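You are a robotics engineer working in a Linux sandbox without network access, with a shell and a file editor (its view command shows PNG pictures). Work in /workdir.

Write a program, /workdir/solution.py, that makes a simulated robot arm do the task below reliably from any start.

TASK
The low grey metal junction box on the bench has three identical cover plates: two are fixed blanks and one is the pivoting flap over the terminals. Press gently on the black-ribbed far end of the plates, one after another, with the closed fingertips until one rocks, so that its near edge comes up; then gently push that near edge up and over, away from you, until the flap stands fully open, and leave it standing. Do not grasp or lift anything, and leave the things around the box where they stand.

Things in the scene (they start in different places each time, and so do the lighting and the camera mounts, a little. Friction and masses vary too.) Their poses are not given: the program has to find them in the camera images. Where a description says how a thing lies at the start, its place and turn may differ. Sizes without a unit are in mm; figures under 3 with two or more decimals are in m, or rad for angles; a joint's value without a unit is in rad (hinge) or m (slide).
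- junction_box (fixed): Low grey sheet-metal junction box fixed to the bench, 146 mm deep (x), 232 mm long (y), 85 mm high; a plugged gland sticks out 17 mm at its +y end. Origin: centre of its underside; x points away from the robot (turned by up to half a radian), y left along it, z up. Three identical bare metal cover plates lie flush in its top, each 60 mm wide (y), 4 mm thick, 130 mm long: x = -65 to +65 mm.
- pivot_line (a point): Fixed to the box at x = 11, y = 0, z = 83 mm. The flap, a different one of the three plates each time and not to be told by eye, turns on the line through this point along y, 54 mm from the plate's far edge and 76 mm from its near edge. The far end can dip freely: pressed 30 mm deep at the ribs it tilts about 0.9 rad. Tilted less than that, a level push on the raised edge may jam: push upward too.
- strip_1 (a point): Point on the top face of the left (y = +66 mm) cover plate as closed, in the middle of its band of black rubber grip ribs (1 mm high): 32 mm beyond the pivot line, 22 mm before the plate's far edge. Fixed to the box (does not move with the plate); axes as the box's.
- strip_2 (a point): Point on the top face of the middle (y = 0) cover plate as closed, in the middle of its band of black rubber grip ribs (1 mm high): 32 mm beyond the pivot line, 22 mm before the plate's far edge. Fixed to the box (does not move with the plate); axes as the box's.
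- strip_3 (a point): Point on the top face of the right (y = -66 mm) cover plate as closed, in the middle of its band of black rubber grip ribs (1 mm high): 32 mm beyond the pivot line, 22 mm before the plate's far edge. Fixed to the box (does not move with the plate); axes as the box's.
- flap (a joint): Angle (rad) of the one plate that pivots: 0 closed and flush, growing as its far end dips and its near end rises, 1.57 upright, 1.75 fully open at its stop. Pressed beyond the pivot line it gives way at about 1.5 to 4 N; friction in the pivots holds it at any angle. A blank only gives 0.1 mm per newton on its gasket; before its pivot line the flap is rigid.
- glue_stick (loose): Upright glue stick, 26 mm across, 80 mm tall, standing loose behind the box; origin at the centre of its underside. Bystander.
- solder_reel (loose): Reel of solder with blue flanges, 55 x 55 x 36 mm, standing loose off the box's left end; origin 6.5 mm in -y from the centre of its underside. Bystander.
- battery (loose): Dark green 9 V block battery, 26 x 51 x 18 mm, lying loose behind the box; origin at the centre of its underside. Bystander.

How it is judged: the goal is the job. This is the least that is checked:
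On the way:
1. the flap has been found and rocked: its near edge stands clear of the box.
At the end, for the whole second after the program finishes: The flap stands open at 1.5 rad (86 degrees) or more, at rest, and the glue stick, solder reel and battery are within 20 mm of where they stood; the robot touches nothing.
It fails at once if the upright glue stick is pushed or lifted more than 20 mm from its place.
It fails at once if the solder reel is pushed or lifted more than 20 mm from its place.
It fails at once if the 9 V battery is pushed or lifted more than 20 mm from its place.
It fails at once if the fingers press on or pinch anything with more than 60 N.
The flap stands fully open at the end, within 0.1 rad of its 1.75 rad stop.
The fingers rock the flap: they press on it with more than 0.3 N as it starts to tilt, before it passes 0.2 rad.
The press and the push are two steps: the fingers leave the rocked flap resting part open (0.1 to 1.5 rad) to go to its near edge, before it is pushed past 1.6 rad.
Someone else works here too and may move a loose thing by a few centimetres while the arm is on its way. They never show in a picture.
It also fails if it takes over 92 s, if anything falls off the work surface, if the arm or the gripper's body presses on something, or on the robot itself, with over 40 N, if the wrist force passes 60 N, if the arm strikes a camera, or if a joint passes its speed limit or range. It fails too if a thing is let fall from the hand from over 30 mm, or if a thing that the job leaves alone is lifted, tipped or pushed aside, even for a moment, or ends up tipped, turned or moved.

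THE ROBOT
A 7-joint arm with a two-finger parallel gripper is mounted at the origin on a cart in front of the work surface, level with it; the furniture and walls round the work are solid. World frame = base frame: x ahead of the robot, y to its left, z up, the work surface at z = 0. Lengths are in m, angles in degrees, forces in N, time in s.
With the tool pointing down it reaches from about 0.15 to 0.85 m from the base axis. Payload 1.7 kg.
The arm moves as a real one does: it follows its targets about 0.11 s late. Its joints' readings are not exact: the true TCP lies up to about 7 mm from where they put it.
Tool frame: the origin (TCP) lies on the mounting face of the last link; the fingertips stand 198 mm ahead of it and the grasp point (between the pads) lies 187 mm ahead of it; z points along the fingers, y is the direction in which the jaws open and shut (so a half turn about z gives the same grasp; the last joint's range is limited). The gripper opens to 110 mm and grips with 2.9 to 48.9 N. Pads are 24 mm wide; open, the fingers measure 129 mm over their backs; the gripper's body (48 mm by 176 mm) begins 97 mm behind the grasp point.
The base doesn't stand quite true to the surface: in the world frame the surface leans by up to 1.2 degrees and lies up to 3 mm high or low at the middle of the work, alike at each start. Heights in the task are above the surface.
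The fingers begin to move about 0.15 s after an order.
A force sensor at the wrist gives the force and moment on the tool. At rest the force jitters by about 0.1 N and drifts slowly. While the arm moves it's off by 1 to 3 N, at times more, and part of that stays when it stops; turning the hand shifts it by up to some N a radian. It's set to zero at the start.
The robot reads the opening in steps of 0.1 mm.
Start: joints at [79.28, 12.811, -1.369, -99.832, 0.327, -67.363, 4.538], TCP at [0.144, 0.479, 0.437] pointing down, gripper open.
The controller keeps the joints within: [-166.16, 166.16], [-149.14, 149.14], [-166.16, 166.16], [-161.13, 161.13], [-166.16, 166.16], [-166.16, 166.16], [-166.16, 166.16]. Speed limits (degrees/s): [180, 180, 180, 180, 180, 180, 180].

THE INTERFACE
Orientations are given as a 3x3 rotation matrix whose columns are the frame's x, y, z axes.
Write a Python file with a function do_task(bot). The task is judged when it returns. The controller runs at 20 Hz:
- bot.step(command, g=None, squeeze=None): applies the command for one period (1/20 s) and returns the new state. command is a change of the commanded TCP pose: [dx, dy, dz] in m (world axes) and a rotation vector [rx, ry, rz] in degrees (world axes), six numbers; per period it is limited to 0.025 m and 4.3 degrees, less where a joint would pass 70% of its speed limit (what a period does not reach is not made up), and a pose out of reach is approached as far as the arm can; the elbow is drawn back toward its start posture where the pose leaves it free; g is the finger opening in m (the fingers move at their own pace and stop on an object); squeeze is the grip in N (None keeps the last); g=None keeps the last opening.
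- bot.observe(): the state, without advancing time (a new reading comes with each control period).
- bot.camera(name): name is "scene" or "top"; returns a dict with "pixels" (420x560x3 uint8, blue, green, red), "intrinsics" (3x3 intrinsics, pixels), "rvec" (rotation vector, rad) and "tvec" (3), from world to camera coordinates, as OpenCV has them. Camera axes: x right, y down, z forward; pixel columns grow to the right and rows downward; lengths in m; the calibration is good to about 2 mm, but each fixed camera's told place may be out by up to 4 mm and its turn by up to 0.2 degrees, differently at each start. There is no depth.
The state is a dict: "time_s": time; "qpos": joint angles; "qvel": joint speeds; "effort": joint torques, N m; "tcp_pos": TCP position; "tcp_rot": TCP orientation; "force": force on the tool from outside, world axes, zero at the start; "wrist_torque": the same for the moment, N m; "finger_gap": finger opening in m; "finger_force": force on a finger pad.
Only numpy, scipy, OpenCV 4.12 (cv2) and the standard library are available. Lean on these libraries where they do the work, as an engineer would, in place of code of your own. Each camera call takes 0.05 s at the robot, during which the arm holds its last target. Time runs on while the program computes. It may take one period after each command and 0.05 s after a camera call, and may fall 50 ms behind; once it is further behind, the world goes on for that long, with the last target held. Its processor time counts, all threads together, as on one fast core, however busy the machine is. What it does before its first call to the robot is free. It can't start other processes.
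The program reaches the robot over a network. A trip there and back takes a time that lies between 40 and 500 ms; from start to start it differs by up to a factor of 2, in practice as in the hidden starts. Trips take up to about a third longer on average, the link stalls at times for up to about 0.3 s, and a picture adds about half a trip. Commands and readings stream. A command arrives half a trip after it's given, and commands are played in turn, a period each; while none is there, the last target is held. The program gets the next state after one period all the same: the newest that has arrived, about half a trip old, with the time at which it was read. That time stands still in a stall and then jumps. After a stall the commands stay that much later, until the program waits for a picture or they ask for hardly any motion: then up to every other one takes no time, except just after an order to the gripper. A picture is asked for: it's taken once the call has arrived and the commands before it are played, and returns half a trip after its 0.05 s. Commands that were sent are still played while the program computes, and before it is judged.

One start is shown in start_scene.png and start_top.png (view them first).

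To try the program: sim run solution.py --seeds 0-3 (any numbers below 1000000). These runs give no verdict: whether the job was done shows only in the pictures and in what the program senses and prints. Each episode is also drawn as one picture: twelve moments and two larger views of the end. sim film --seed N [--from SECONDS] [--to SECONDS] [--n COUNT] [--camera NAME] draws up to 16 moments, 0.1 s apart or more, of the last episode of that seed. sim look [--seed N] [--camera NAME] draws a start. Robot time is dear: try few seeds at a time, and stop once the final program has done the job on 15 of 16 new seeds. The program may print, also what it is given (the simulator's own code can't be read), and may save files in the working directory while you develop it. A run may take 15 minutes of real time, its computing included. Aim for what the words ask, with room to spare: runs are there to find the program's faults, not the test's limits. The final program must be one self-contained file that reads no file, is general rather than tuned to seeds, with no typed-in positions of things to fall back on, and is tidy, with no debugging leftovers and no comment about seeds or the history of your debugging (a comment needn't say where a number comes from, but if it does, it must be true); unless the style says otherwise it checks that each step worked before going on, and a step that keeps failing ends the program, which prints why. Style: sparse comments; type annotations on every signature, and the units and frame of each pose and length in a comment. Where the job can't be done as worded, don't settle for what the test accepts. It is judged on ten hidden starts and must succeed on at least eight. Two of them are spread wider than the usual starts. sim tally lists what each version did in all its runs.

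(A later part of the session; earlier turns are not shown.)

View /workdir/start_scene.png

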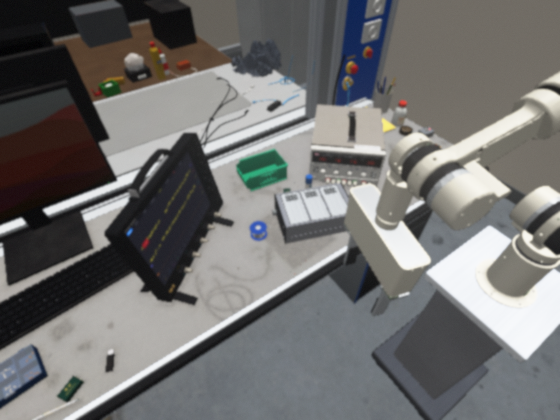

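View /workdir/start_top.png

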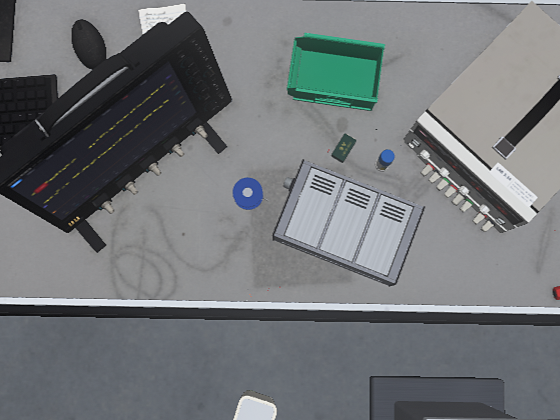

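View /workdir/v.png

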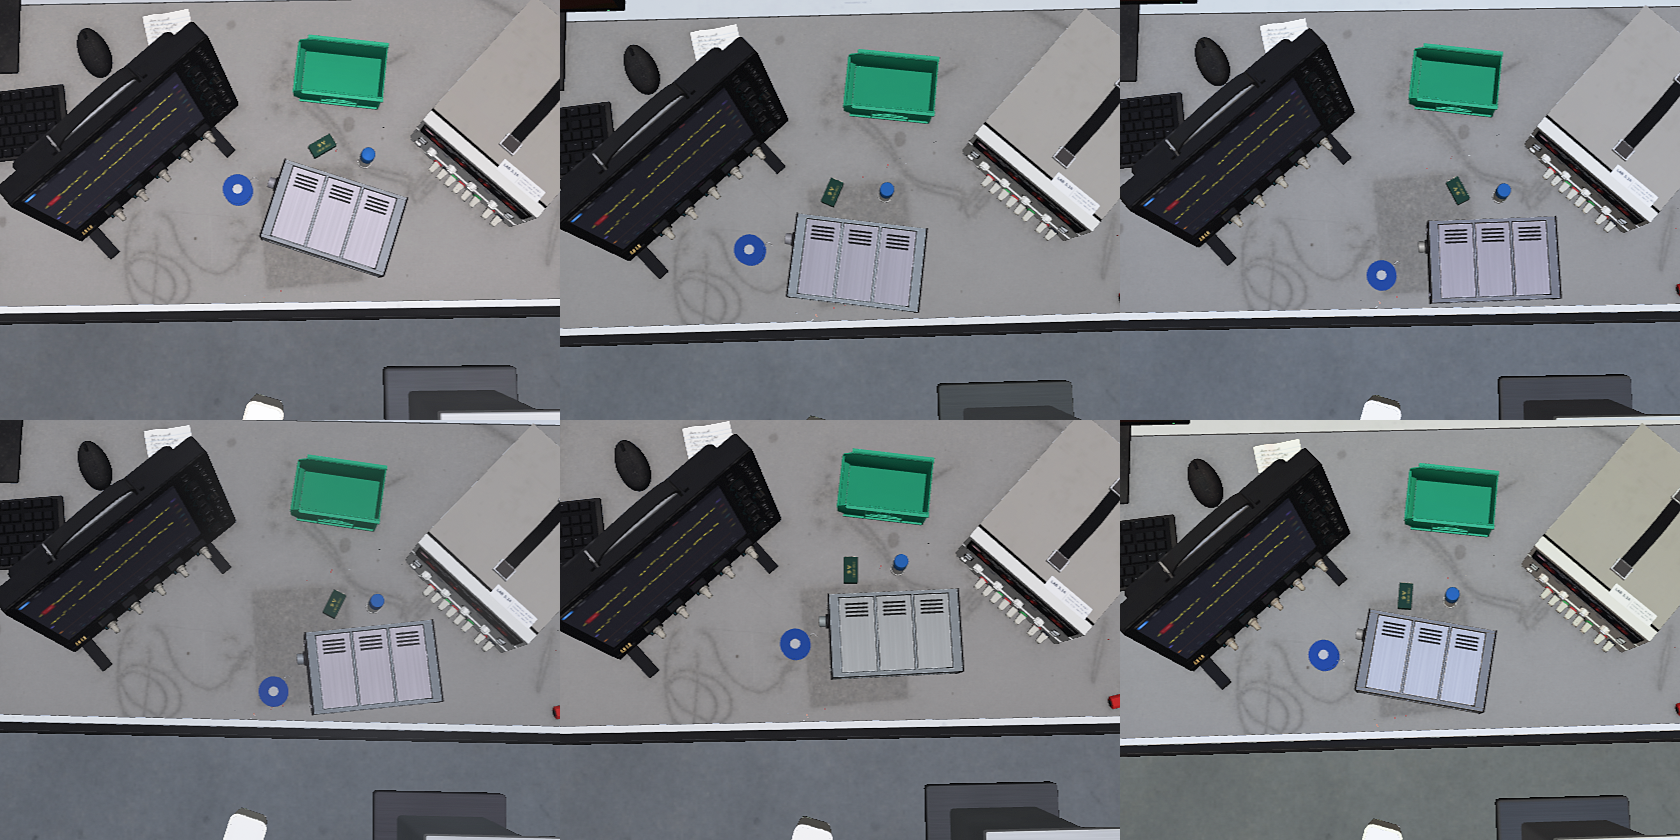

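```bash
cd /workdir; cat > vis.py <<'E'
import numpy as np, cv2, pickle
def proj(c,P):
    return cv2.projectPoints(np.asarray(P,float).reshape(-1,3),np.array(c['rvec']),np.array(c['tvec']),np.array(c['intrinsics']),None)[0].reshape(-1,2)
def back(c,uv,z):
    R=cv2.Rodrigues(np.array(c['rvec']))[0];o=-R.T@c['tvec'];d=R.T@np.linalg.inv(c['intrinsics'])@[*uv,1]
    return o+d*(z-o[2])/d[2]
def rect(c,x,y,yaw,z=.085,res=.00025,hw=(.09,.14)):
    R=cv2.Rodrigues(np.array(c['rvec']))[0];ex=np.array([np.cos(yaw),np.sin(yaw),0]);ey=np.array([-np.sin(yaw),np.cos(yaw),0])
    o=np.array([x,y,z])+ex*hw[0]+ey*hw[1]
    H=c['intrinsics']@np.c_[R@(-ey*res),R@(-ex*res),R@o+c['tvec']]
    return cv2.warpPerspective(c['pixels'],H,(int(2*hw[1]/res),int(2*hw[0]/res)),flags=cv2.INTER_CUBIC|cv2.WARP_INVERSE_MAP)
if __name__=='__main__':
    d=pickle.load(open('data/d1.pkl','rb'));c=d['top']
    f=lambda u,v:(220+(u+.5)/3-.5,110+(v-630+.5)/3-.5)
    P=np.array([back(c,f(*p),.085) for p in [(353,937),(688,945),(684,1173),(348,1163)]]);print(P)
    m=P.mean(0);e=P[0]+P[1]-P[2]-P[3];e2=P[0]+P[3]-P[1]-P[2];print(m,np.arctan2(e[1],e[0]),np.arctan2(e2[1],e2[0])-np.pi/2)
    cv2.imwrite('v.png',rect(c,m[0],m[1],np.arctan2(e2[1],e2[0])-np.pi/2))
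    cv2.imwrite('v2.png',np.hstack([cv2.resize(d['top']['pixels'][60:260,380:560],None,fx=4,fy=4,interpolation=cv2.INTER_CUBIC),cv2.resize(d['scene']['pixels'][90:190,290:400],None,fx=8,fy=8,interpolation=cv2.INTER_CUBIC)]))
E
python3 vis.py
```

View /workdir/v.png

View /workdir/v2.png

```text
[[0.53134145 0.35219566 0.085     ]
 [0.52705428 0.15697288 0.085     ]
 [0.39481541 0.1628057  0.085     ]
 [0.39983968 0.35582079 0.085     ]]
[0.4632627  0.25694876 0.085     ] -0.03584546706588661 -0.02397926179527654
```

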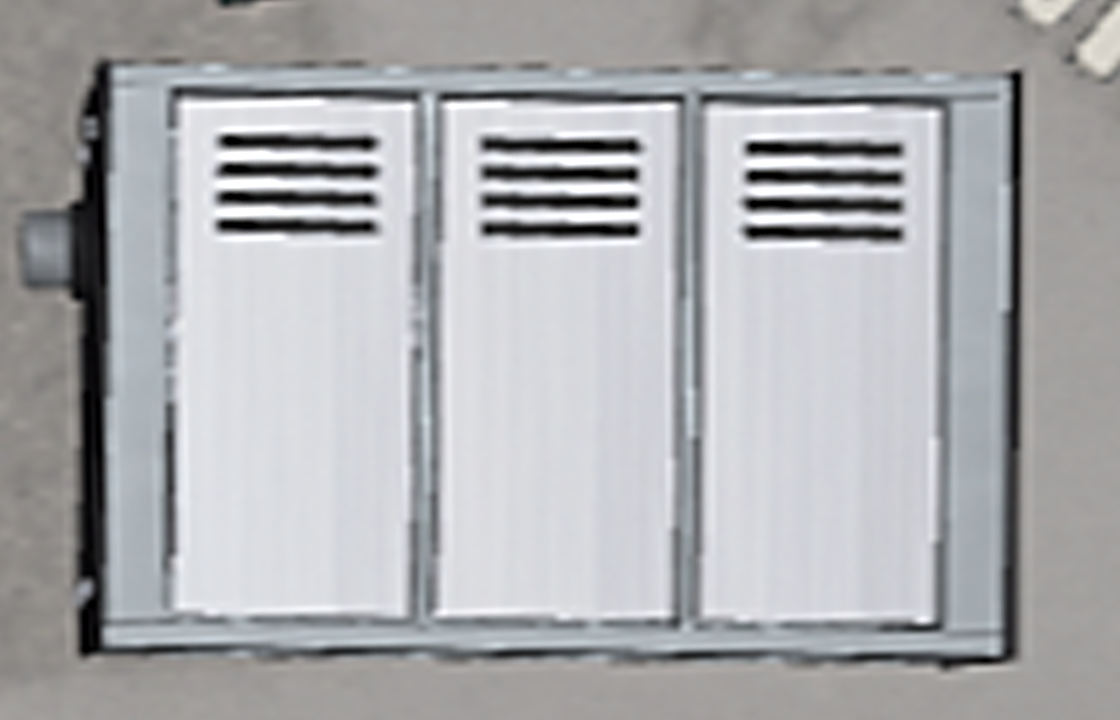

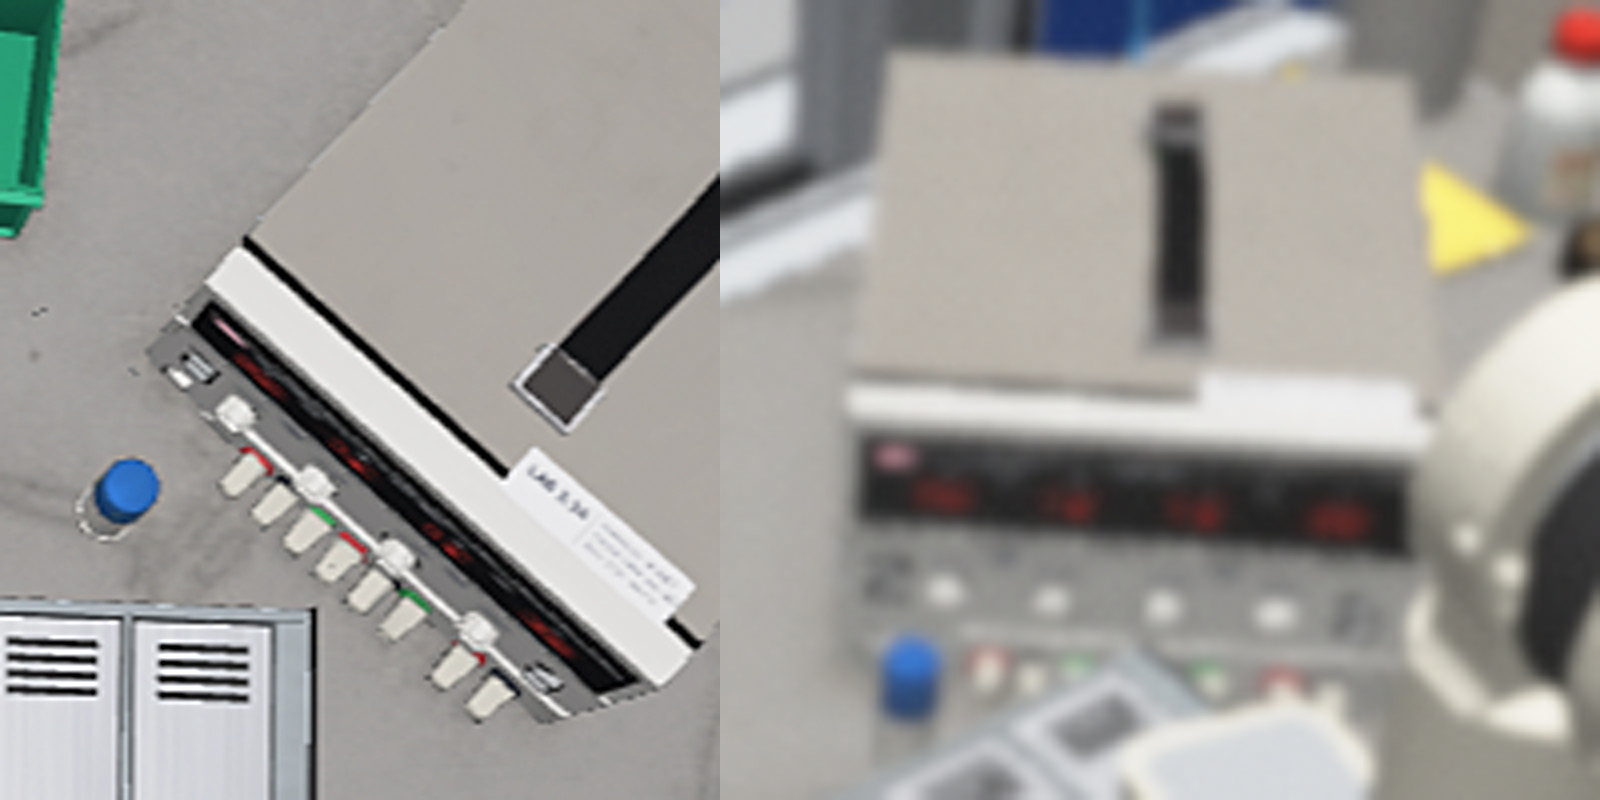

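```bash
cd /workdir; cat > percep.py <<'E'
from dataclasses import dataclass
import cv2
import numpy as np
from scipy.ndimage import map_coordinates
from scipy.optimize import minimize
from scipy.spatial.transform import Rotation

BOX_TOP = 0.085
PLATE_Y = (0.066, 0.0, -0.066)
STRIP_X = 0.043

def project(cam, points):
    rot = cv2.Rodrigues(np.asarray(cam["rvec"], float))[0]
    p = (points @ rot.T + np.ravel(cam["tvec"])) @ np.asarray(cam["intrinsics"]).T
    return p[..., :2] / p[..., 2:]

def lid_shade(x, y):
    shade = np.full(np.shape(x), 0.7, np.float32)
    for py in PLATE_Y:
        dy = np.abs(y - py)
        shade[(np.abs(x) < 0.0665) & (dy < 0.0315)] = 0.3
        shade[(np.abs(x) < 0.065) & (dy < 0.030)] = 1.0
        for rx in STRIP_X + 0.007 * (np.arange(4) - 1.5):
            shade[(np.abs(x - rx) < 0.0015) & (dy < 0.020)] = 0.0
    return shade

def grey(cam):
    return cv2.cvtColor(cam["pixels"], cv2.COLOR_BGR2GRAY).astype(np.float32)

def lid_template(step, blur):
    x, y = np.meshgrid(np.arange(-280, 281) * .00025, np.arange(-440, 441) * .00025, indexing='ij')
    s = cv2.GaussianBlur(lid_shade(x, y), (0, 0), blur / .00025)
    k = round(step / .00025)
    return x[::k, ::k], y[::k, ::k], s[::k, ::k]

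def find_box(cam):
    img = grey(cam)
    res = 0.003
    gx, gy = np.meshgrid(np.arange(0.15, 0.9, res), np.arange(-0.2, 0.8, res), indexing='ij')
    uv = project(cam, np.stack([gx, gy, np.full_like(gx, BOX_TOP)], -1)).astype(np.float32)
    plan = cv2.remap(cv2.GaussianBlur(img, (0, 0), 1.0), uv, None, cv2.INTER_LINEAR, borderMode=cv2.BORDER_REPLICATE)
    tx, ty, t = lid_template(res, 0.002)
    best = (-1,)
    for yaw in np.arange(-0.8, 0.81, 0.05):
        M = cv2.getRotationMatrix2D((plan.shape[1] / 2, plan.shape[0] / 2), -np.degrees(yaw), 1)
        r = cv2.matchTemplate(cv2.warpAffine(plan, M, plan.shape[::-1], borderMode=cv2.BORDER_REPLICATE), t, cv2.TM_CCOEFF_NORMED)
        _, sc, _, (c, rr) = cv2.minMaxLoc(r)
        if sc > best[0]:
            p = cv2.invertAffineTransform(M) @ [c - ty[0, 0] / res, rr - tx[0, 0] / res, 1]
            best = (sc, gx[0, 0] + p[1] * res, gy[0, 0] + p[0] * res, yaw)
    pose = np.array(best[1:])
    return best[0], *refine(cam, pose)

def refine(cam, pose, blurs=((0.002,1.0),(0.0008,0.3))):
    for blur, sig in blurs:
        img = cv2.GaussianBlur(grey(cam), (0, 0), sig)
        tx, ty, t = lid_template(0.002, blur)
        def cost(p):
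            c, s = np.cos(p[2]), np.sin(p[2])
            uv = project(cam, np.stack([p[0] + c * tx - s * ty, p[1] + s * tx + c * ty, np.full_like(tx, BOX_TOP)], -1)).astype(np.float32)
            return -cv2.matchTemplate(cv2.remap(img, uv, None, cv2.INTER_LINEAR), t, cv2.TM_CCOEFF_NORMED)[0, 0]
        r = minimize(cost, pose, method='Nelder-Mead', options=dict(initial_simplex=pose + np.vstack([np.zeros(3), np.diag([.002, .002, .02])]), xatol=1e-4, fatol=1e-3))
        pose = r.x
    return pose, -r.fun
E
cat > t.py <<'E'
from percep import *
from vis import *
import time
for i in (0,1):
    d=pickle.load(open(f'data/d{i}.pkl','rb'));t=time.process_time();r=find_box(d['top']);print(r,time.process_time()-t, refine(d['scene'],r[1],((.003,.3),)))
c=dict(d['top'])
for i in range(1,8):
    c['pixels']=cv2.imread(f'pics/look_{i}.png');print(find_box(c))
def P(c): return c['intrinsics']@np.c_[cv2.Rodrigues(np.array(c['rvec']))[0],c['tvec']]
a=np.array([380+207/4,60+282/4]);b=np.array([290+(848-720)/8,90+412/8])
X=cv2.triangulatePoints(P(d['top']),P(d['scene']),a,b);X=X[:3,0]/X[3,0];print(X, back(d['top'],(380+660/4,60+685/4),X[2]))
E
python3 t.py
```

```text
(0.9245952367782593, array([0.51379444, 0.39694562, 0.16638837]), np.float64(0.9609990119934082)) 0.33576282199999996 (array([0.51661768, 0.39456846, 0.16274975]), np.float64(0.9490270018577576))
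(0.9443916082382202, array([ 0.46357419,  0.25764189, -0.03609497]), np.float64(0.9448569416999817)) 0.3036509649999999 (array([ 0.45532636,  0.25914663, -0.04316457]), np.float64(0.6260668039321899))
(0.8966109752655029, array([ 0.5101132 ,  0.39106463, -0.2452876 ]), np.float64(0.89155513048172))
(0.905107319355011, array([ 0.52333644,  0.3591275 , -0.30931099]), np.float64(0.9146866202354431))
(0.8575058579444885, array([ 0.44416201,  0.42323436, -0.11552387]), np.float64(0.8783154487609863))
(0.9256001114845276, array([0.44887187, 0.28982517, 0.03951869]), np.float64(0.8644270896911621))
(0.917526364326477, array([0.47097221, 0.29039628, 0.1043067 ]), np.float64(0.9083130955696106))
(0.9232460856437683, array([0.5318716 , 0.35609535, 0.04876469]), np.float64(0.9153531789779663))
(0.9005956053733826, array([ 0.48249913,  0.40802434, -0.17002962]), np.float64(0.939947247505188))
[0.66373287 0.19291811 0.1397918 ] [0.49228881 0.00937071 0.1397918 ]
```

```bash
cd /workdir; cat percep.py > exp1.py; cat >> exp1.py <<'E'
import pickle
class Arm:
    def __init__(s,bot):
        s.bot=bot; s.st=bot.observe(); s.pos=s.st['tcp_pos']+s.st['tcp_rot'][:,2]*0; s.rot=Rotation.from_matrix(s.st['tcp_rot']); s.log=[]; s.tag=''
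    def tip(s): return s.st['tcp_pos']+s.st['tcp_rot'][:,2]*.198
    def ctip(s): return s.pos+s.rot.apply([0,0,.198])
    def step(s,tip=None,rot=None,g=None):
        rot=s.rot if rot is None else rot
        pos=s.pos if tip is None else tip-rot.apply([0,0,.198])
        s.st=s.bot.step([*(pos-s.pos),*(rot*s.rot.inv()).as_rotvec(degrees=True)],g)
        s.pos,s.rot=pos,rot
        s.log.append((s.tag,s.st['time_s'],s.ctip(),s.tip(),s.st['force'],s.st['wrist_torque'],s.st['finger_force'],s.st['qpos']))
    def move(s,tip,rot=None,v=.2):
        rot=s.rot if rot is None else rot
        p0,r0=s.ctip(),s.rot; rv=(rot*r0.inv()).as_rotvec()
        n=int(max(np.linalg.norm(tip-p0)/v,np.linalg.norm(rv)/.7,.3)*20*1.5)
        for i in range(1,n+1):
            u=i/n;u=u*u*(3-2*u); s.step(p0+(tip-p0)*u,Rotation.from_rotvec(rv*u)*r0)
    def wait(s,t):
        for _ in range(int(t*20)): s.step()
def do_task(bot):
    cams=[bot.camera('top'),bot.camera('scene')]
    sc,p,q=find_box(cams[0]); print(sc,p,q)
    a=Arm(bot); a.step(g=0.0)
    B=Rotation.from_euler('z',p[2]); W=lambda x,y,z: B.apply([x,y,z])+[p[0],p[1],0]
    R=B*Rotation.from_matrix([[0,1,0],[1,0,0],[0,0,-1]])
    snaps=[]
    def snap():
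        snaps.append((bot.camera('top'),bot.camera('scene'),bot.observe()))
    a.move(W(.043,.066,.2),R); 
    for y in PLATE_Y:
        a.tag='go'; a.move(W(.043,y,.105)); a.wait(1); 
        if y>0: snap()
        a.tag='press'; f0=a.st['force'].copy(); hit=False
        while a.ctip()[2]>.055:
            z=max(a.ctip()[2]-.0003,a.tip()[2]-.003); a.step(W(.043,y,z))
            if a.st['force'][2]-f0[2]>8: hit=True;break
        a.tag='hold';a.wait(1); 
        if not hit: snap()
        a.tag='up';a.move(W(.043,y,.105 if hit else .19),v=.08)
        if not hit: break
    a.move(W(-.09,y,.19));a.wait(.5);snap()
    a.move(W(-.09,y,.19),B*Rotation.from_matrix([[1,0,0],[0,-1,0],[0,0,-1]]));a.wait(.5);snap()
    pickle.dump((p,cams,snaps,a.log),open('data/e1.pkl','wb'))
E
sim run exp1.py --seeds 0; cat > t.py <<'E'
import pickle,numpy as np,cv2
np.set_printoptions(precision=2,suppress=True,linewidth=200)
p,cams,snaps,log=pickle.load(open('data/e1.pkl','rb'))
for l in log[::3]: print(l[0],round(l[1],2),l[2]*1e3,(l[3]-l[2])*1e3,l[4],l[5],round(l[6],1))
cv2.imwrite('v.png',np.vstack([np.hstack([cv2.resize(s[k]['pixels'][(120,60)[k]:(320,260)[k],200:400],None,fx=2.4,fy=2.4,interpolation=cv2.INTER_CUBIC) for s in snaps]) for k in (0,1)]))
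E
python3 t.py
```

View /workdir/v.png

```text
seed 0: ran (33.0 s, 0.31 s of it while the program computed)
  peaks (forces smoothed over 0.04 s; joint_speed as a share of its limit): {'wrist_N': 2.36, 'joint_speed': 0.22}
  printed:
    0.9443916082382202 [ 0.46357419  0.25764189 -0.03609497] 0.9448569416999817
seed 0 drawn, picture: /workdir/pics/film_3_0.png
1 run
 1.57 [143.8  478.84 238.97] [ 0.01 -0.   -0.  ] [0.18 0.06 0.08] [ 0.01 -0.   -0.01] 0.0
 1.72 [146.53 477.67 238.67] [-2.74  1.17  0.28] [0.22 0.11 0.08] [-0.01 -0.    0.01] 0.0
 1.81 [154.36 474.31 237.84] [-10.56   4.53   1.12] [0.1  0.08 0.02] [-0.01  0.   -0.  ] 0.0
 1.93 [166.7  469.01 236.52] [-22.89   9.83   2.44] [0.11 0.04 0.08] [ 0.  0. -0.] 0.0
 2.17 [182.97 462.02 234.79] [-38.74  16.69   4.18] [-0.56  0.19 -0.16] [0.01 0.   0.01] 0.0
 2.31 [202.6  453.59 232.69] [-53.59  23.88   6.31] [-0.6   1.08  0.58] [0.03 0.03 0.  ] 0.0
 2.48 [225.02 443.96 230.3 ] [-64.27  28.08   7.31] [-0.8   0.42 -0.44] [-0.    0.01 -0.01] 0.0
 2.58 [249.64 433.39 227.67] [-78.61  34.04   8.94] [-0.31  0.28  0.03] [ 0.01  0.02 -0.01] 0.0
 2.72 [275.9  422.12 224.87] [-89.64  38.77  10.72] [-0.07  1.66 -1.31] [0.03 0.03 0.  ] 0.0
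 2.86 [303.21 410.39 221.95] [-98.06  42.39  11.77] [-0.49 -0.32  0.21] [0.01 0.03 0.  ] 0.0
 3.04 [331.   398.45 218.99] [-98.2   41.56  11.13] [-0.43  0.31  0.92] [ 0.02  0.01 -0.02] 0.0
 3.15 [358.7  386.56 216.03] [-108.08   45.33   11.85] [ 0.    0.18 -0.73] [0.   0.01 0.01] 0.0
 3.36 [385.73 374.95 213.15] [-98.33  41.18  10.87] [-0.62 -1.17 -0.68] [ 0.    0.01 -0.  ] 0.0
 3.45 [411.5  363.88 210.4 ] [-107.36   45.03   11.82] [-0.9   0.18  1.05] [ 0.01  0.02 -0.  ] 0.0
 3.6 [435.46 353.6  207.84] [-103.56   43.38   11.42] [-1.2   0.2  -1.61] [0.01 0.02 0.03] 0.0
 3.79 [457.01 344.34 205.54] [-89.86  37.52   9.96] [-0.27 -0.76  0.22] [0.01 0.01 0.  ] 0.0
 3.98 [475.58 336.37 203.56] [-85.01  35.38   9.33] [-1.51  0.29 -0.26] [0.03 0.08 0.01] 0.0
 4.12 [490.61 329.91 201.95] [-76.48  31.97   8.87] [-0.13 -1.46 -0.49] [-0.01  0.01  0.01] 0.0
 4.2 [501.51 325.23 200.79] [-75.11  31.26   8.64] [ 0.48 -0.69  0.78] [ 0.02  0.01 -0.02] 0.0
 4.39 [507.7  322.58 200.13] [-53.    21.66   6.11] [-1.15  0.87 -0.43] [0.   0.02 0.  ] 0.0
go 4.57 [508.93 322.05 198.62] [-32.61  13.19   5.21] [ 0.38  0.3  -0.78] [ 0.    0.01 -0.  ] 0.0
go 4.68 [508.93 322.05 181.17] [-20.74   8.56  21.24] [-0.84 -1.27  0.46] [0.01 0.01 0.01] 0.0
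go 4.87 [508.93 322.05 152.5 ] [-7.16  2.95 48.24] [-0.12 -0.49 -0.03] [-0.01  0.01 -0.  ] 0.0
go 4.96 [508.93 322.05 123.83] [-2.94  1.19 76.43] [-0.29  0.19 -0.25] [-0.   -0.01  0.01] 0.0
go 5.1 [508.93 322.05 106.38] [-0.22  0.02 93.41] [-0.82 -0.16 -0.51] [-0.    0.02  0.  ] 0.0
go 5.28 [508.93 322.05 105.  ] [ 0.89  0.99 82.4 ] [ 0.3  -0.49  0.19] [ 0.    0.01 -0.01] 0.0
go 5.41 [508.93 322.05 105.  ] [ 0.17  0.54 59.91] [-1.18  1.08 -1.14] [0.01 0.   0.  ] 0.0
go 5.58 [508.93 322.05 105.  ] [-0.39  0.21 25.11] [-1.09  0.07  0.26] [-0.    0.01  0.  ] 0.0
go 5.75 [508.93 322.05 105.  ] [-0.89 -0.19  2.53] [-0.11 -0.33 -0.5 ] [0.02 0.02 0.01] 0.0
go 5.89 [508.93 322.05 105.  ] [-0.21 -0.02 -0.47] [-0.53  0.04 -0.17] [ 0.    0.03 -0.01] 0.0
go 5.97 [508.93 322.05 105.  ] [ 0.12  0.11 -0.46] [-0.11  0.01  0.2 ] [0.02 0.01 0.01] 0.0
go 6.21 [508.93 322.05 105.  ] [ 0.12  0.08 -0.06] [-0.4   0.25 -0.41] [ 0.01  0.02 -0.  ] 0.0
press 7.81 [508.93 322.05 104.1 ] [ 0.06 -0.    0.91] [-0.22  0.26 -0.47] [ 0.02  0.01 -0.  ] 0.0
press 7.97 [508.93 322.05 103.2 ] [0.07 0.   1.81] [-0.41  0.33 -0.43] [ 0.02  0.01 -0.01] 0.0
press 8.14 [508.93 322.05 102.3 ] [ 0.07 -0.01  2.7 ] [-0.24  0.4  -0.08] [ 0.02  0.01 -0.02] 0.0
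press 8.25 [508.93 322.05 102.01] [0.13 0.04 2.91] [-0.27  0.13  0.01] [0.03 0.01 0.  ] 0.0
press 8.42 [508.93 322.05 101.49] [0.09 0.15 2.81] [-0.48  0.3   0.01] [0.01 0.03 0.  ] 0.0
press 8.56 [508.93 322.05 100.97] [0.19 0.16 2.83] [-0.23  0.32  0.09] [0.   0.03 0.  ] 0.0
press 8.72 [508.93 322.05 100.26] [0.15 0.08 2.39] [-0.09  0.22  0.  ] [ 0.01  0.02 -0.  ] 0.0
press 8.81 [508.93 322.05  99.36] [0.08 0.04 2.94] [-0.3   0.12 -0.1 ] [ 0.02  0.02 -0.02] 0.0
press 8.95 [508.93 322.05  99.03] [0.12 0.05 2.76] [-0.92  0.13 -0.08] [0.01 0.02 0.01] 0.0
press 9.19 [508.93 322.05  98.19] [0.07 0.01 2.54] [-0.64 -0.34  0.08] [ 0.02  0.03 -0.01] 0.0
press 9.31 [508.93 322.05  97.29] [0.07 0.02 2.8 ] [-0.53 -0.35  0.08] [-0.    0.02 -0.01] 0.0
press 9.45 [508.93 322.05  96.49] [ 0.02 -0.01  2.84] [-0.47  0.09 -0.09] [ 0.01  0.01 -0.  ] 0.0
press 9.63 [508.93 322.05  95.96] [0.09 0.02 2.8 ] [-0.2  -0.02 -0.07] [-0.01  0.02 -0.02] 0.0
press 9.77 [508.93 322.05  95.18] [0.06 0.02 2.78] [-0.75 -0.1   0.08] [-0.    0.03 -0.  ] 0.0
press 9.92 [508.93 322.05  94.38] [0.04 0.01 2.75] [-0.45 -0.12  0.11] [-0.02  0.01 -0.  ] 0.0
press 10.07 [508.93 322.05  93.57] [0.04 0.01 2.77] [-0.73 -0.1   0.28] [-0.02  0.02  0.  ] 0.0
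press 10.23 [508.93 322.05  93.05] [0.07 0.01 2.9 ] [-0.53 -0.04  0.22] [-0.    0.01  0.  ] 0.0
press 10.32 [508.93 322.05  92.8 ] [0.09 0.03 2.77] [-0.34 -0.03  0.43] [ 0.01  0.01 -0.01] 0.0
press 10.53 [508.93 322.05  91.98] [0.04 0.01 2.41] [-0.24  0.12  0.09] [ 0.    0.03 -0.  ] 0.0
press 10.68 [508.93 322.05  91.08] [0.04 0.01 2.48] [-0.    0.12  0.37] [ 0.02 -0.    0.01] 0.0
press 10.82 [508.93 322.05  90.18] [0.02 0.01 2.86] [-0.44 -0.17  0.22] [0.01 0.02 0.01] 0.0
press 10.98 [508.93 322.05  89.82] [0.09 0.03 2.79] [-0.1   0.15  0.14] [ 0.01  0.02 -0.01] 0.0
press 11.14 [508.93 322.05  89.03] [0.05 0.02 2.61] [-0.98 -0.11  0.12] [-0.    0.03  0.01] 0.0
press 11.28 [508.93 322.05  88.13] [0.05 0.01 2.66] [-0.74 -0.12 -0.36] [ 0.02  0.02 -0.01] 0.0
press 11.37 [508.93 322.05  87.27] [ 0.06 -0.    3.  ] [-1.01 -0.   -0.23] [ 0.01  0.01 -0.  ] 0.0
press 11.5 [508.93 322.05  86.87] [0.03 0.   2.83] [-0.78  0.21 -0.7 ] [0.01 0.01 0.01] 0.0
press 11.74 [508.93 322.05  86.1 ] [ 0.06 -0.    2.28] [-0.31 -0.23 -0.19] [ 0.01  0.02 -0.01] 0.0
press 11.89 [508.93 322.05  85.2 ] [ 0.04 -0.    2.29] [ 0.21 -0.26 -0.52] [0.01 0.01 0.  ] 0.0
press 12.02 [508.93 322.05  84.3 ] [ 0.03 -0.01  2.8 ] [-0.04  0.03 -0.54] [-0.01  0.01  0.  ] 0.0
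press 12.17 [508.93 322.05  83.81] [0.08 0.03 2.79] [-0.18  0.05 -0.46] [ 0.02 -0.    0.  ] 0.0
press 12.29 [508.93 322.05  83.17] [0.06 0.01 2.7 ] [-0.47  0.32 -0.31] [-0.    0.02 -0.01] 0.0
press 12.45 [508.93 322.05  82.37] [0.06 0.01 2.78] [-0.71  0.3   0.06] [ 0.01  0.02 -0.02] 0.0
press 12.55 [508.93 322.05  81.87] [0.06 0.01 2.7 ] [-0.24  0.45  0.14] [ 0.01  0.01 -0.01] 0.0
press 12.77 [508.93 322.05  80.99] [0.02 0.01 2.52] [-0.23  0.3   0.04] [0.03 0.01 0.  ] 0.0
press 12.94 [508.93 322.05  80.09] [0.05 0.01 2.53] [-0.15  0.13 -0.06] [0.01 0.01 0.  ] 0.0
press 13.07 [508.93 322.05  79.35] [0.04 0.01 2.88] [ 0.18  0.17 -0.22] [ 0.01 -0.    0.  ] 0.0
press 13.23 [508.93 322.05  78.89] [0.07 0.01 2.79] [-0.06  0.2  -0.09] [-0.  0. -0.] 0.0
press 13.38 [508.93 322.05  78.12] [0.05 0.   2.67] [-0.3   0.05 -0.26] [0.01 0.02 0.01] 0.0
press 13.53 [508.93 322.05  77.23] [0.05 0.   2.7 ] [-0.7   0.25  0.17] [0.02 0.03 0.  ] 0.0
press 13.68 [508.93 322.05  76.6 ] [0.07 0.02 2.81] [-0.92  0.02  1.76] [-0.03  0.15  0.  ] 0.9
press 13.84 [508.93 322.05  75.96] [0.1  0.04 2.84] [-1.01 -0.23  1.71] [-0.03  0.15 -0.  ] 0.9
press 13.99 [508.93 322.05  75.3 ] [0.12 0.04 2.69] [-1.25  0.01  2.39] [-0.01  0.14  0.  ] 0.9
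press 14.12 [508.93 322.05  74.4 ] [0.12 0.03 2.8 ] [-0.77 -0.1   2.08] [0.   0.12 0.  ] 0.9
press 14.26 [508.93 322.05  73.62] [0.08 0.04 2.79] [-1.01  0.07  1.71] [ 0.01  0.11 -0.01] 0.9
press 14.41 [508.93 322.05  73.09] [0.06 0.06 2.85] [-0.99  0.14  2.  ] [ 0.    0.11 -0.  ] 0.9
press 14.59 [508.93 322.05  72.38] [-0.01  0.06  2.65] [-1.06  0.26  1.63] [0.01 0.15 0.01] 0.9
press 14.73 [508.93 322.05  71.58] [-0.05  0.08  2.81] [-1.16  0.06  1.87] [0.03 0.2  0.  ] 0.9
press 14.87 [508.93 322.05  70.98] [-0.13  0.08  2.72] [-1.62  0.16  1.59] [0.03 0.25 0.01] 0.9
press 14.97 [508.93 322.05  70.45] [-0.19  0.09  2.76] [-1.71  0.08  2.12] [ 0.03  0.29 -0.  ] 0.9
press 15.18 [508.93 322.05  69.65] [0.   0.07 2.44] [-1.74  0.39  2.1 ] [0.05 0.26 0.02] 0.9
press 15.31 [508.93 322.05  68.75] [0.04 0.07 2.75] [-1.62  0.12  1.98] [0.06 0.24 0.01] 0.9
press 15.46 [508.93 322.05  68.13] [0.1  0.04 2.74] [-1.24  0.33  2.31] [0.05 0.24 0.01] 0.9
press 15.63 [508.93 322.05  67.3 ] [0.11 0.02 2.67] [-0.96  0.03  1.87] [ 0.06  0.21 -0.  ] 0.9
press 15.78 [508.93 322.05  66.43] [0.11 0.01 2.7 ] [-0.96  0.4   1.68] [ 0.06  0.19 -0.  ] 0.9
press 15.94 [508.93 322.05  65.54] [ 0.1  -0.    2.75] [-1.09  0.7   1.81] [0.06 0.17 0.02] 0.8
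press 16.09 [508.93 322.05  64.84] [ 0.12 -0.03  2.74] [-0.96  0.52  2.14] [0.05 0.17 0.01] 0.8
press 16.2 [508.93 322.05  64.13] [ 0.08 -0.04  2.91] [-0.98  0.24  1.64] [ 0.06  0.16 -0.  ] 0.8
press 16.37 [508.93 322.05  63.67] [ 0.09 -0.02  2.65] [-1.17 -0.04  2.17] [0.04 0.16 0.  ] 0.8
press 16.52 [508.93 322.05  62.82] [ 0.14 -0.06  2.59] [-0.91  0.68  2.09] [0.06 0.13 0.01] 0.8
press 16.69 [508.93 322.05  61.94] [ 0.06 -0.05  2.64] [-1.24  0.56  1.73] [0.   0.13 0.01] 0.8
press 16.83 [508.93 322.05  61.08] [ 0.03 -0.02  2.82] [-0.81  0.41  1.56] [0.03 0.12 0.01] 0.8
press 16.99 [508.93 322.05  60.44] [0.1  0.   2.76] [-0.65 -0.13  1.83] [ 0.    0.1  -0.01] 0.8
press 17.13 [508.93 322.05  59.73] [0.1  0.   2.77] [-0.65  0.21  2.35] [ 0.01  0.11 -0.  ] 0.8
press 17.27 [508.93 322.05  58.96] [0.08 0.02 2.7 ] [-0.48  0.13  1.73] [0.02 0.1  0.  ] 0.8
press 17.42 [508.93 322.05  58.14] [ 0.12 -0.01  2.79] [-0.69 -0.11  1.34] [0.03 0.07 0.  ] 0.7
press 17.58 [508.93 322.05  57.49] [ 0.1  -0.02  2.85] [-0.78 -0.23  1.46] [0.01 0.09 0.01] 0.7
press 17.73 [508.93 322.05  56.93] [ 0.08 -0.03  2.76] [-0.91  0.02  1.19] [0.01 0.08 0.01] 0.7
press 17.88 [508.93 322.05  56.21] [ 0.08 -0.02  2.72] [-0.69  0.06  1.24] [-0.01  0.06  0.01] 0.7
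press 17.93 [508.93 322.05  55.58] [ 0.03 -0.    3.  ] [-0.61  0.17  1.82] [-0.03  0.06 -0.01] 0.7
press 18.07 [508.93 322.05  55.13] [0.03 0.03 2.77] [-0.47  0.41  1.99] [-0.01  0.05 -0.  ] 0.7
hold 18.24 [508.93 322.05  54.9 ] [0.05 0.05 2.33] [-0.6  -0.26  1.32] [-0.01  0.06 -0.  ] 0.7
hold 18.45 [508.93 322.05  54.9 ] [0.04 0.08 1.42] [-0.6  -0.27  1.76] [ 0.    0.04 -0.  ] 0.7
hold 18.62 [508.93 322.05  54.9 ] [0.01 0.07 0.62] [-0.46 -0.    1.95] [ 0.02  0.04 -0.01] 0.7
hold 18.77 [508.93 322.05  54.9 ] [0.09 0.03 0.09] [-0.56  0.19  1.59] [0.06 0.02 0.  ] 0.7
hold 18.91 [508.93 322.05  54.9 ] [ 0.08 -0.   -0.02] [-0.29  0.32  1.5 ] [ 0.09  0.04 -0.  ] 0.6
hold 19.09 [508.93 322.05  54.9 ] [ 0.1  -0.02 -0.02] [-0.31  0.27  0.9 ] [ 0.1   0.   -0.01] 0.5
hold 19.24 [508.93 322.05  54.9 ] [ 0.11 -0.01 -0.02] [-0.39  0.62  1.09] [ 0.11 -0.   -0.01] 0.5
up 20.67 [508.93 322.05  56.3 ] [ 0.1  -0.   -1.42] [0.03 0.54 1.35] [ 0.1  -0.03 -0.01] 0.6
up 20.82 [508.93 322.05  60.27] [ 0.09 -0.01 -5.4 ] [0.12 0.44 1.39] [ 0.09 -0.03 -0.01] 0.6
up 21.03 [508.93 322.05  66.45] [  0.1   -0.   -11.58] [0.05 0.45 1.37] [ 0.09 -0.04  0.  ] 0.6
up 21.14 [508.93 322.05  74.51] [  0.1    0.   -19.64] [-0.19  0.44  1.51] [ 0.1  -0.03 -0.01] 0.6
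up 21.27 [508.93 322.05  84.08] [  0.04  -0.03 -29.19] [0.91 1.28 0.67] [ 0.24 -0.22 -0.01] 0.7
up 21.48 [508.93 322.05  94.82] [ -1.28  -1.14 -35.92] [-0.61  0.19 -0.24] [ 0.02  0.04 -0.01] 0.0
up 21.63 [508.93 322.05 106.38] [ -0.32  -0.45 -39.62] [-0.17  0.27 -0.73] [ 0.  0. -0.] 0.0
up 21.78 [508.93 322.05 118.4 ] [ -0.09  -0.16 -42.98] [ 0.19  1.16 -0.12] [0.02 0.02 0.  ] 0.0
up 21.93 [508.93 322.05 130.54] [  0.02  -0.1  -45.29] [-0.2   0.31  1.26] [0.01 0.03 0.  ] 0.0
up 22.03 [508.93 322.05 142.44] [  0.06  -0.05 -50.03] [-0.78  0.55  0.4 ] [ 0.01  0.04 -0.02] 0.0
up 22.15 [508.93 322.05 153.77] [  0.07  -0.03 -52.55] [-0.42  0.35 -0.89] [0.02 0.01 0.01] 0.0
up 22.39 [508.93 322.05 164.16] [  0.08   0.01 -43.69] [-0.73  0.91 -0.58] [0.01 0.01 0.  ] 0.0
up 22.55 [508.93 322.05 173.26] [  0.28   0.14 -40.45] [-0.66 -0.2  -0.28] [0.   0.01 0.  ] 0.0
up 22.63 [508.93 322.05 180.73] [  0.37   0.2  -44.92] [-0.82 -0.3  -0.64] [ 0.02  0.   -0.01] 0.0
up 22.84 [508.93 322.05 186.22] [  0.02  -0.01 -36.4 ] [ 0.36  0.76 -0.35] [ 0.01  0.02 -0.01] 0.0
up 22.98 [508.93 322.05 189.37] [  0.17   0.05 -29.61] [-1.25  0.03 -0.5 ] [-0.01  0.01  0.01] 0.0
up 23.13 [507.86 322.09 190.  ] [  1.15   0.02 -20.1 ] [-0.12  0.43  0.16] [ 0.01  0.01 -0.01] 0.0
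up 23.26 [493.74 322.6  190.  ] [ 15.27  -0.5  -13.25] [-0.87  0.3   0.26] [ 0.02  0.03 -0.01] 0.0
up 23.44 [468.1  323.52 190.  ] [40.9  -1.44 -5.47] [-0.67  0.73 -0.11] [0.01 0.03 0.01] 0.0
up 23.57 [437.23 324.64 190.  ] [71.76 -2.54 -1.84] [ 0.09  0.03 -0.13] [-0.    0.02 -0.02] 0.0
up 23.75 [407.41 325.71 190.  ] [101.52  -3.62   0.1 ] [-0.52  0.26 -0.22] [ 0.   -0.01  0.01] 0.0
up 23.89 [384.91 326.53 190.  ] [115.64  -4.03   0.13] [ 0.4   0.23 -0.27] [ 0.   -0.03  0.01] 0.0
up 24.02 [376.01 326.85 190.  ] [104.39  -3.57  -0.15] [-0.53  1.29 -0.94] [ 0.01 -0.03  0.01] 0.0
up 24.06 [376.01 326.85 190.  ] [98.37 -3.32 -0.07] [-0.68  0.57 -1.46] [-0.01 -0.    0.  ] 0.0
up 24.27 [376.01 326.85 190.  ] [54.33 -1.54  0.38] [ 0.21 -0.06  0.6 ] [0.   0.02 0.01] 0.0
up 24.48 [376.01 326.85 190.  ] [16.31 -0.11  0.62] [-1.85 -0.16 -0.42] [ 0.03  0.1  -0.01] 0.0
up 26.26 [376.01 326.85 190.  ] [ 0.04 -0.    0.  ] [-0.52  0.22  0.07] [0.01 0.04 0.  ] 0.0
up 26.37 [376.01 326.85 190.  ] [ 0.04 -0.    0.01] [-0.62  0.02  0.03] [-0.    0.02  0.01] 0.0
up 26.48 [376.01 326.85 190.  ] [ 0.04 -0.01  0.  ] [-0.56  0.19  0.05] [0.01 0.03 0.  ] 0.0
up 26.73 [376.01 326.85 190.  ] [0.04 0.01 0.  ] [-0.53  0.14  0.  ] [ 0.    0.02 -0.01] 0.0
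up 26.85 [376.01 326.85 190.  ] [0.01 0.03 0.02] [-1.19  0.17 -0.02] [-0.    0.02  0.  ] 0.0
up 26.92 [376.01 326.85 190.  ] [0.06 0.02 0.02] [-0.57  0.2  -0.23] [ 0.    0.02 -0.01] 0.0
up 27.16 [376.01 326.85 190.  ] [ 0.07  0.03 -0.01] [-0.32 -0.29 -0.12] [ 0.01 -0.01 -0.01] 0.0
up 27.3 [376.01 326.85 190.  ] [ 0.08  0.05 -0.  ] [ 0.4  -0.03 -1.13] [ 0.01 -0.    0.01] 0.0
up 27.48 [376.01 326.85 190.  ] [ 0.05  0.12 -0.01] [-0.45  0.48  0.5 ] [0.01 0.03 0.  ] 0.0
up 27.63 [376.01 326.85 190.  ] [ 0.12  0.1  -0.01] [-0.58  0.54  0.33] [ 0.01  0.01 -0.  ] 0.0
up 27.71 [376.01 326.85 190.  ] [0.14 0.11 0.  ] [-0.55  0.32  0.25] [0.   0.01 0.01] 0.0
up 27.84 [376.01 326.85 190.  ] [ 0.15  0.15 -0.01] [-0.62  0.32  0.23] [ 0.02 -0.    0.  ] 0.0
up 28.08 [376.01 326.85 190.  ] [ 0.21  0.21 -0.  ] [ 0.9  -0.07  0.18] [-0.01 -0.01 -0.01] 0.0
up 28.18 [376.01 326.85 190.  ] [ 0.25  0.23 -0.01] [-0.12 -0.02 -0.74] [-0.   -0.01 -0.01] 0.0
up 28.32 [376.01 326.85 190.  ] [ 0.27  0.27 -0.01] [0.2  0.24 0.32] [ 0.   -0.01  0.  ] 0.0
up 28.42 [376.01 326.85 190.  ] [ 0.31  0.3  -0.01] [-0.74 -0.09  0.69] [ 0.01 -0.01 -0.01] 0.0
up 28.68 [376.01 326.85 190.  ] [ 0.38  0.38 -0.01] [ 0.53 -0.29  0.55] [ 0.02 -0.   -0.02] 0.0
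up 28.82 [376.01 326.85 190.  ] [ 0.44  0.41 -0.01] [-0.35 -1.01 -0.69] [0.01 0.01 0.01] 0.0
up 28.93 [376.01 326.85 190.  ] [ 0.45  0.35 -0.01] [ 0.83 -0.24  0.11] [-0.01 -0.02  0.  ] 0.0
up 29.13 [376.01 326.85 190.  ] [ 0.41  0.4  -0.  ] [ 1.2  -0.52  0.25] [-0.   -0.03 -0.  ] 0.0
up 29.25 [376.01 326.85 190.  ] [0.43 0.38 0.  ] [ 0.1  -0.56 -0.27] [-0.02 -0.03 -0.01] 0.0
up 29.43 [376.01 326.85 190.  ] [ 0.42  0.38 -0.  ] [ 0.5  -0.56  0.37] [-0.03 -0.01  0.02] 0.0
up 29.58 [376.01 326.85 190.  ] [ 0.41  0.4  -0.01] [-0.26  0.04 -0.24] [-0.01  0.    0.  ] 0.0
up 29.72 [376.01 326.85 190.  ] [ 0.41  0.39 -0.  ] [ 0.69 -0.5  -0.75] [-0.03 -0.01 -0.02] 0.0
up 29.82 [376.01 326.85 190.  ] [ 0.41  0.39 -0.01] [ 0.41  0.56 -0.05] [ 0.   -0.02 -0.01] 0.0
up 29.98 [376.01 326.85 190.  ] [ 0.25  0.19 -0.01] [ 0.75  0.2  -0.22] [-0.01 -0.01 -0.  ] 0.0
```

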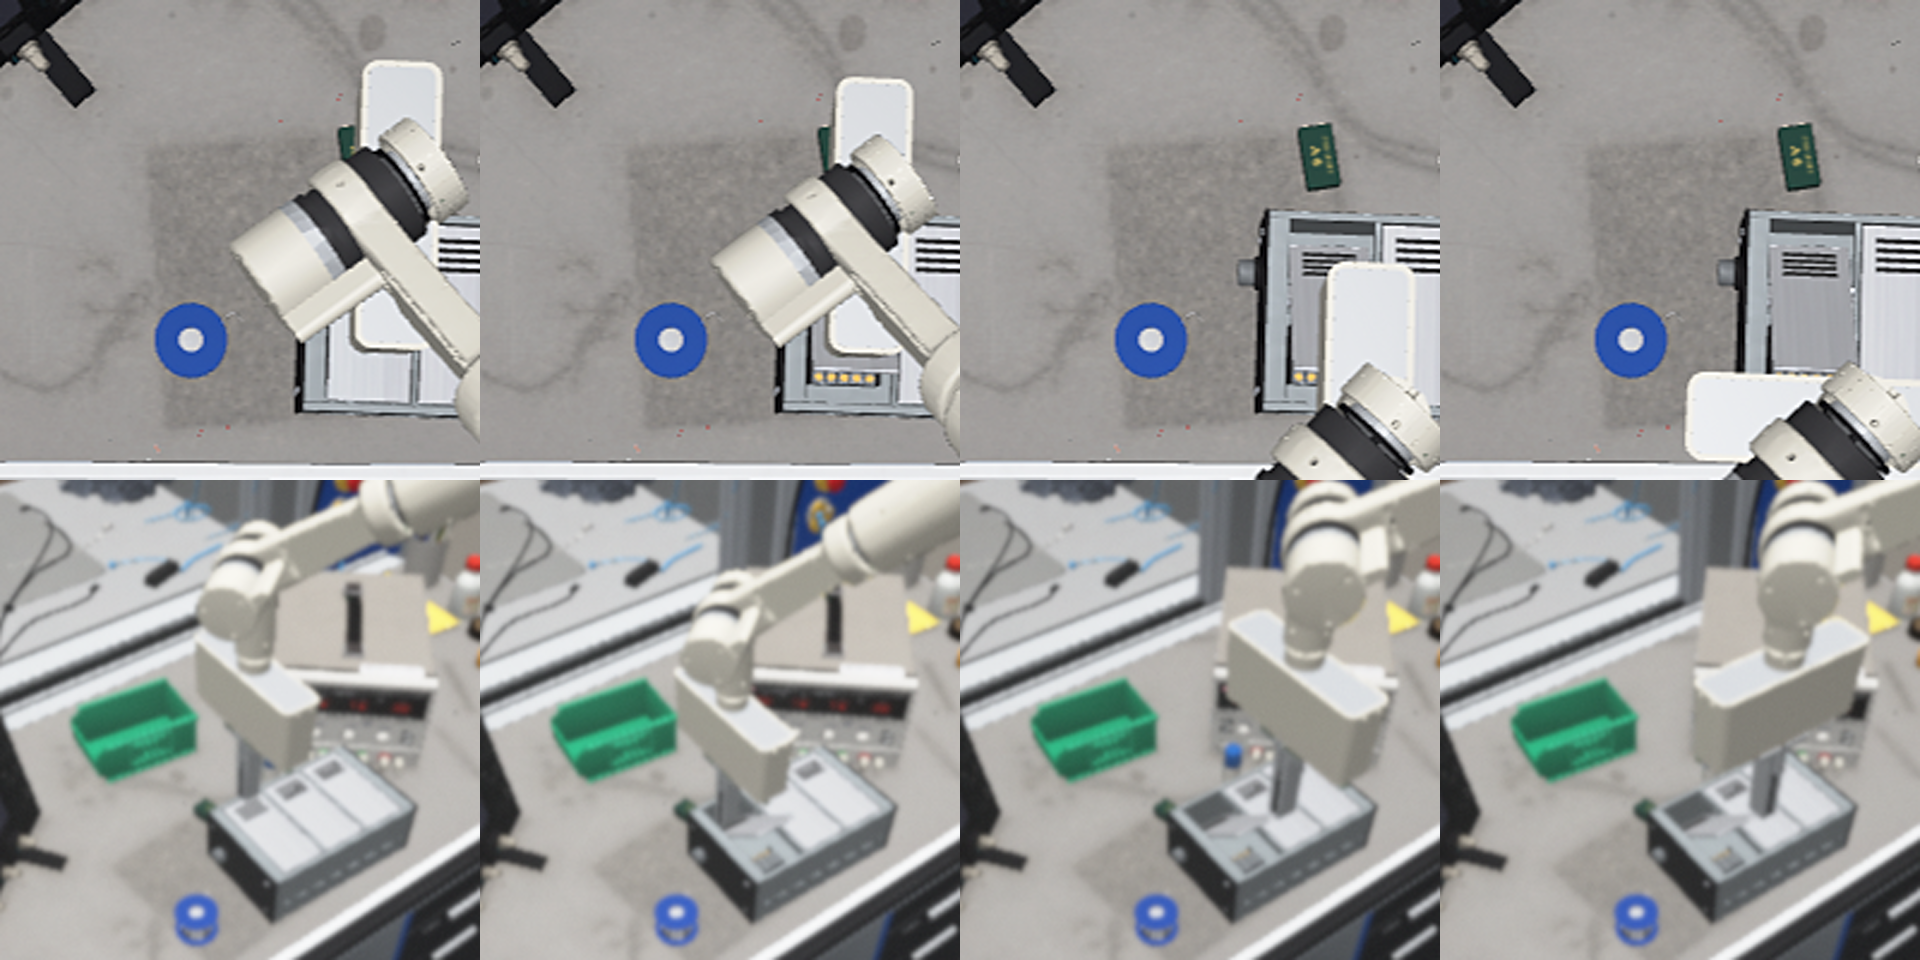

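View /workdir/pics/film_3_0.png

```bash
cd /workdir; sim film --seed 0 --from 18 --to 22 --n 4 --camera side; sim film --seed 0 --from 18 --to 22 --n 4
```

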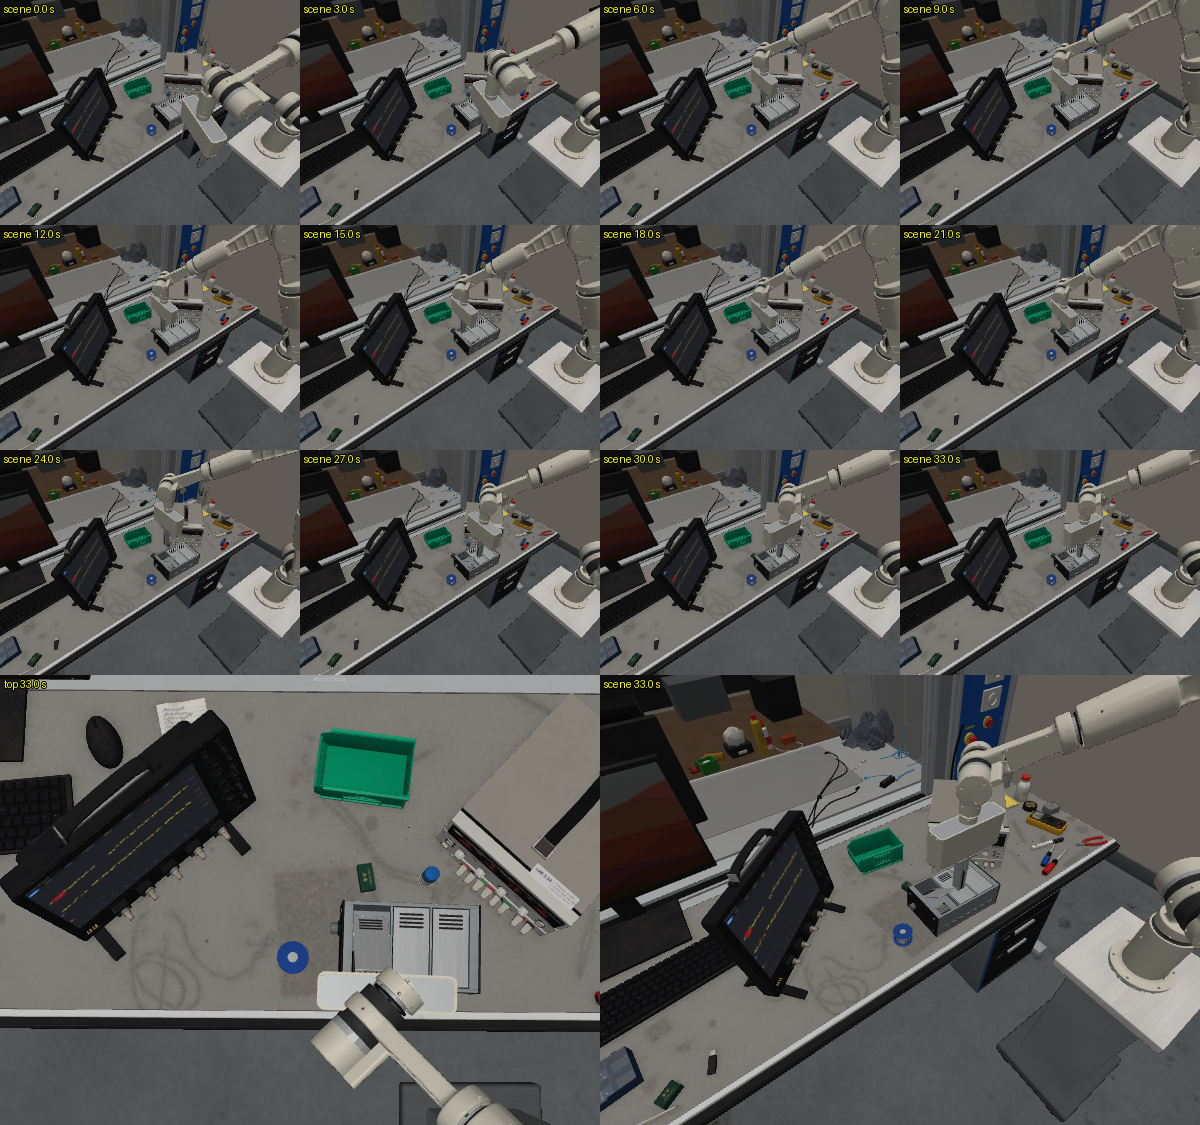

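```text
picture: /workdir/pics/part_0_0.png
refused: cameras: scene, top
```

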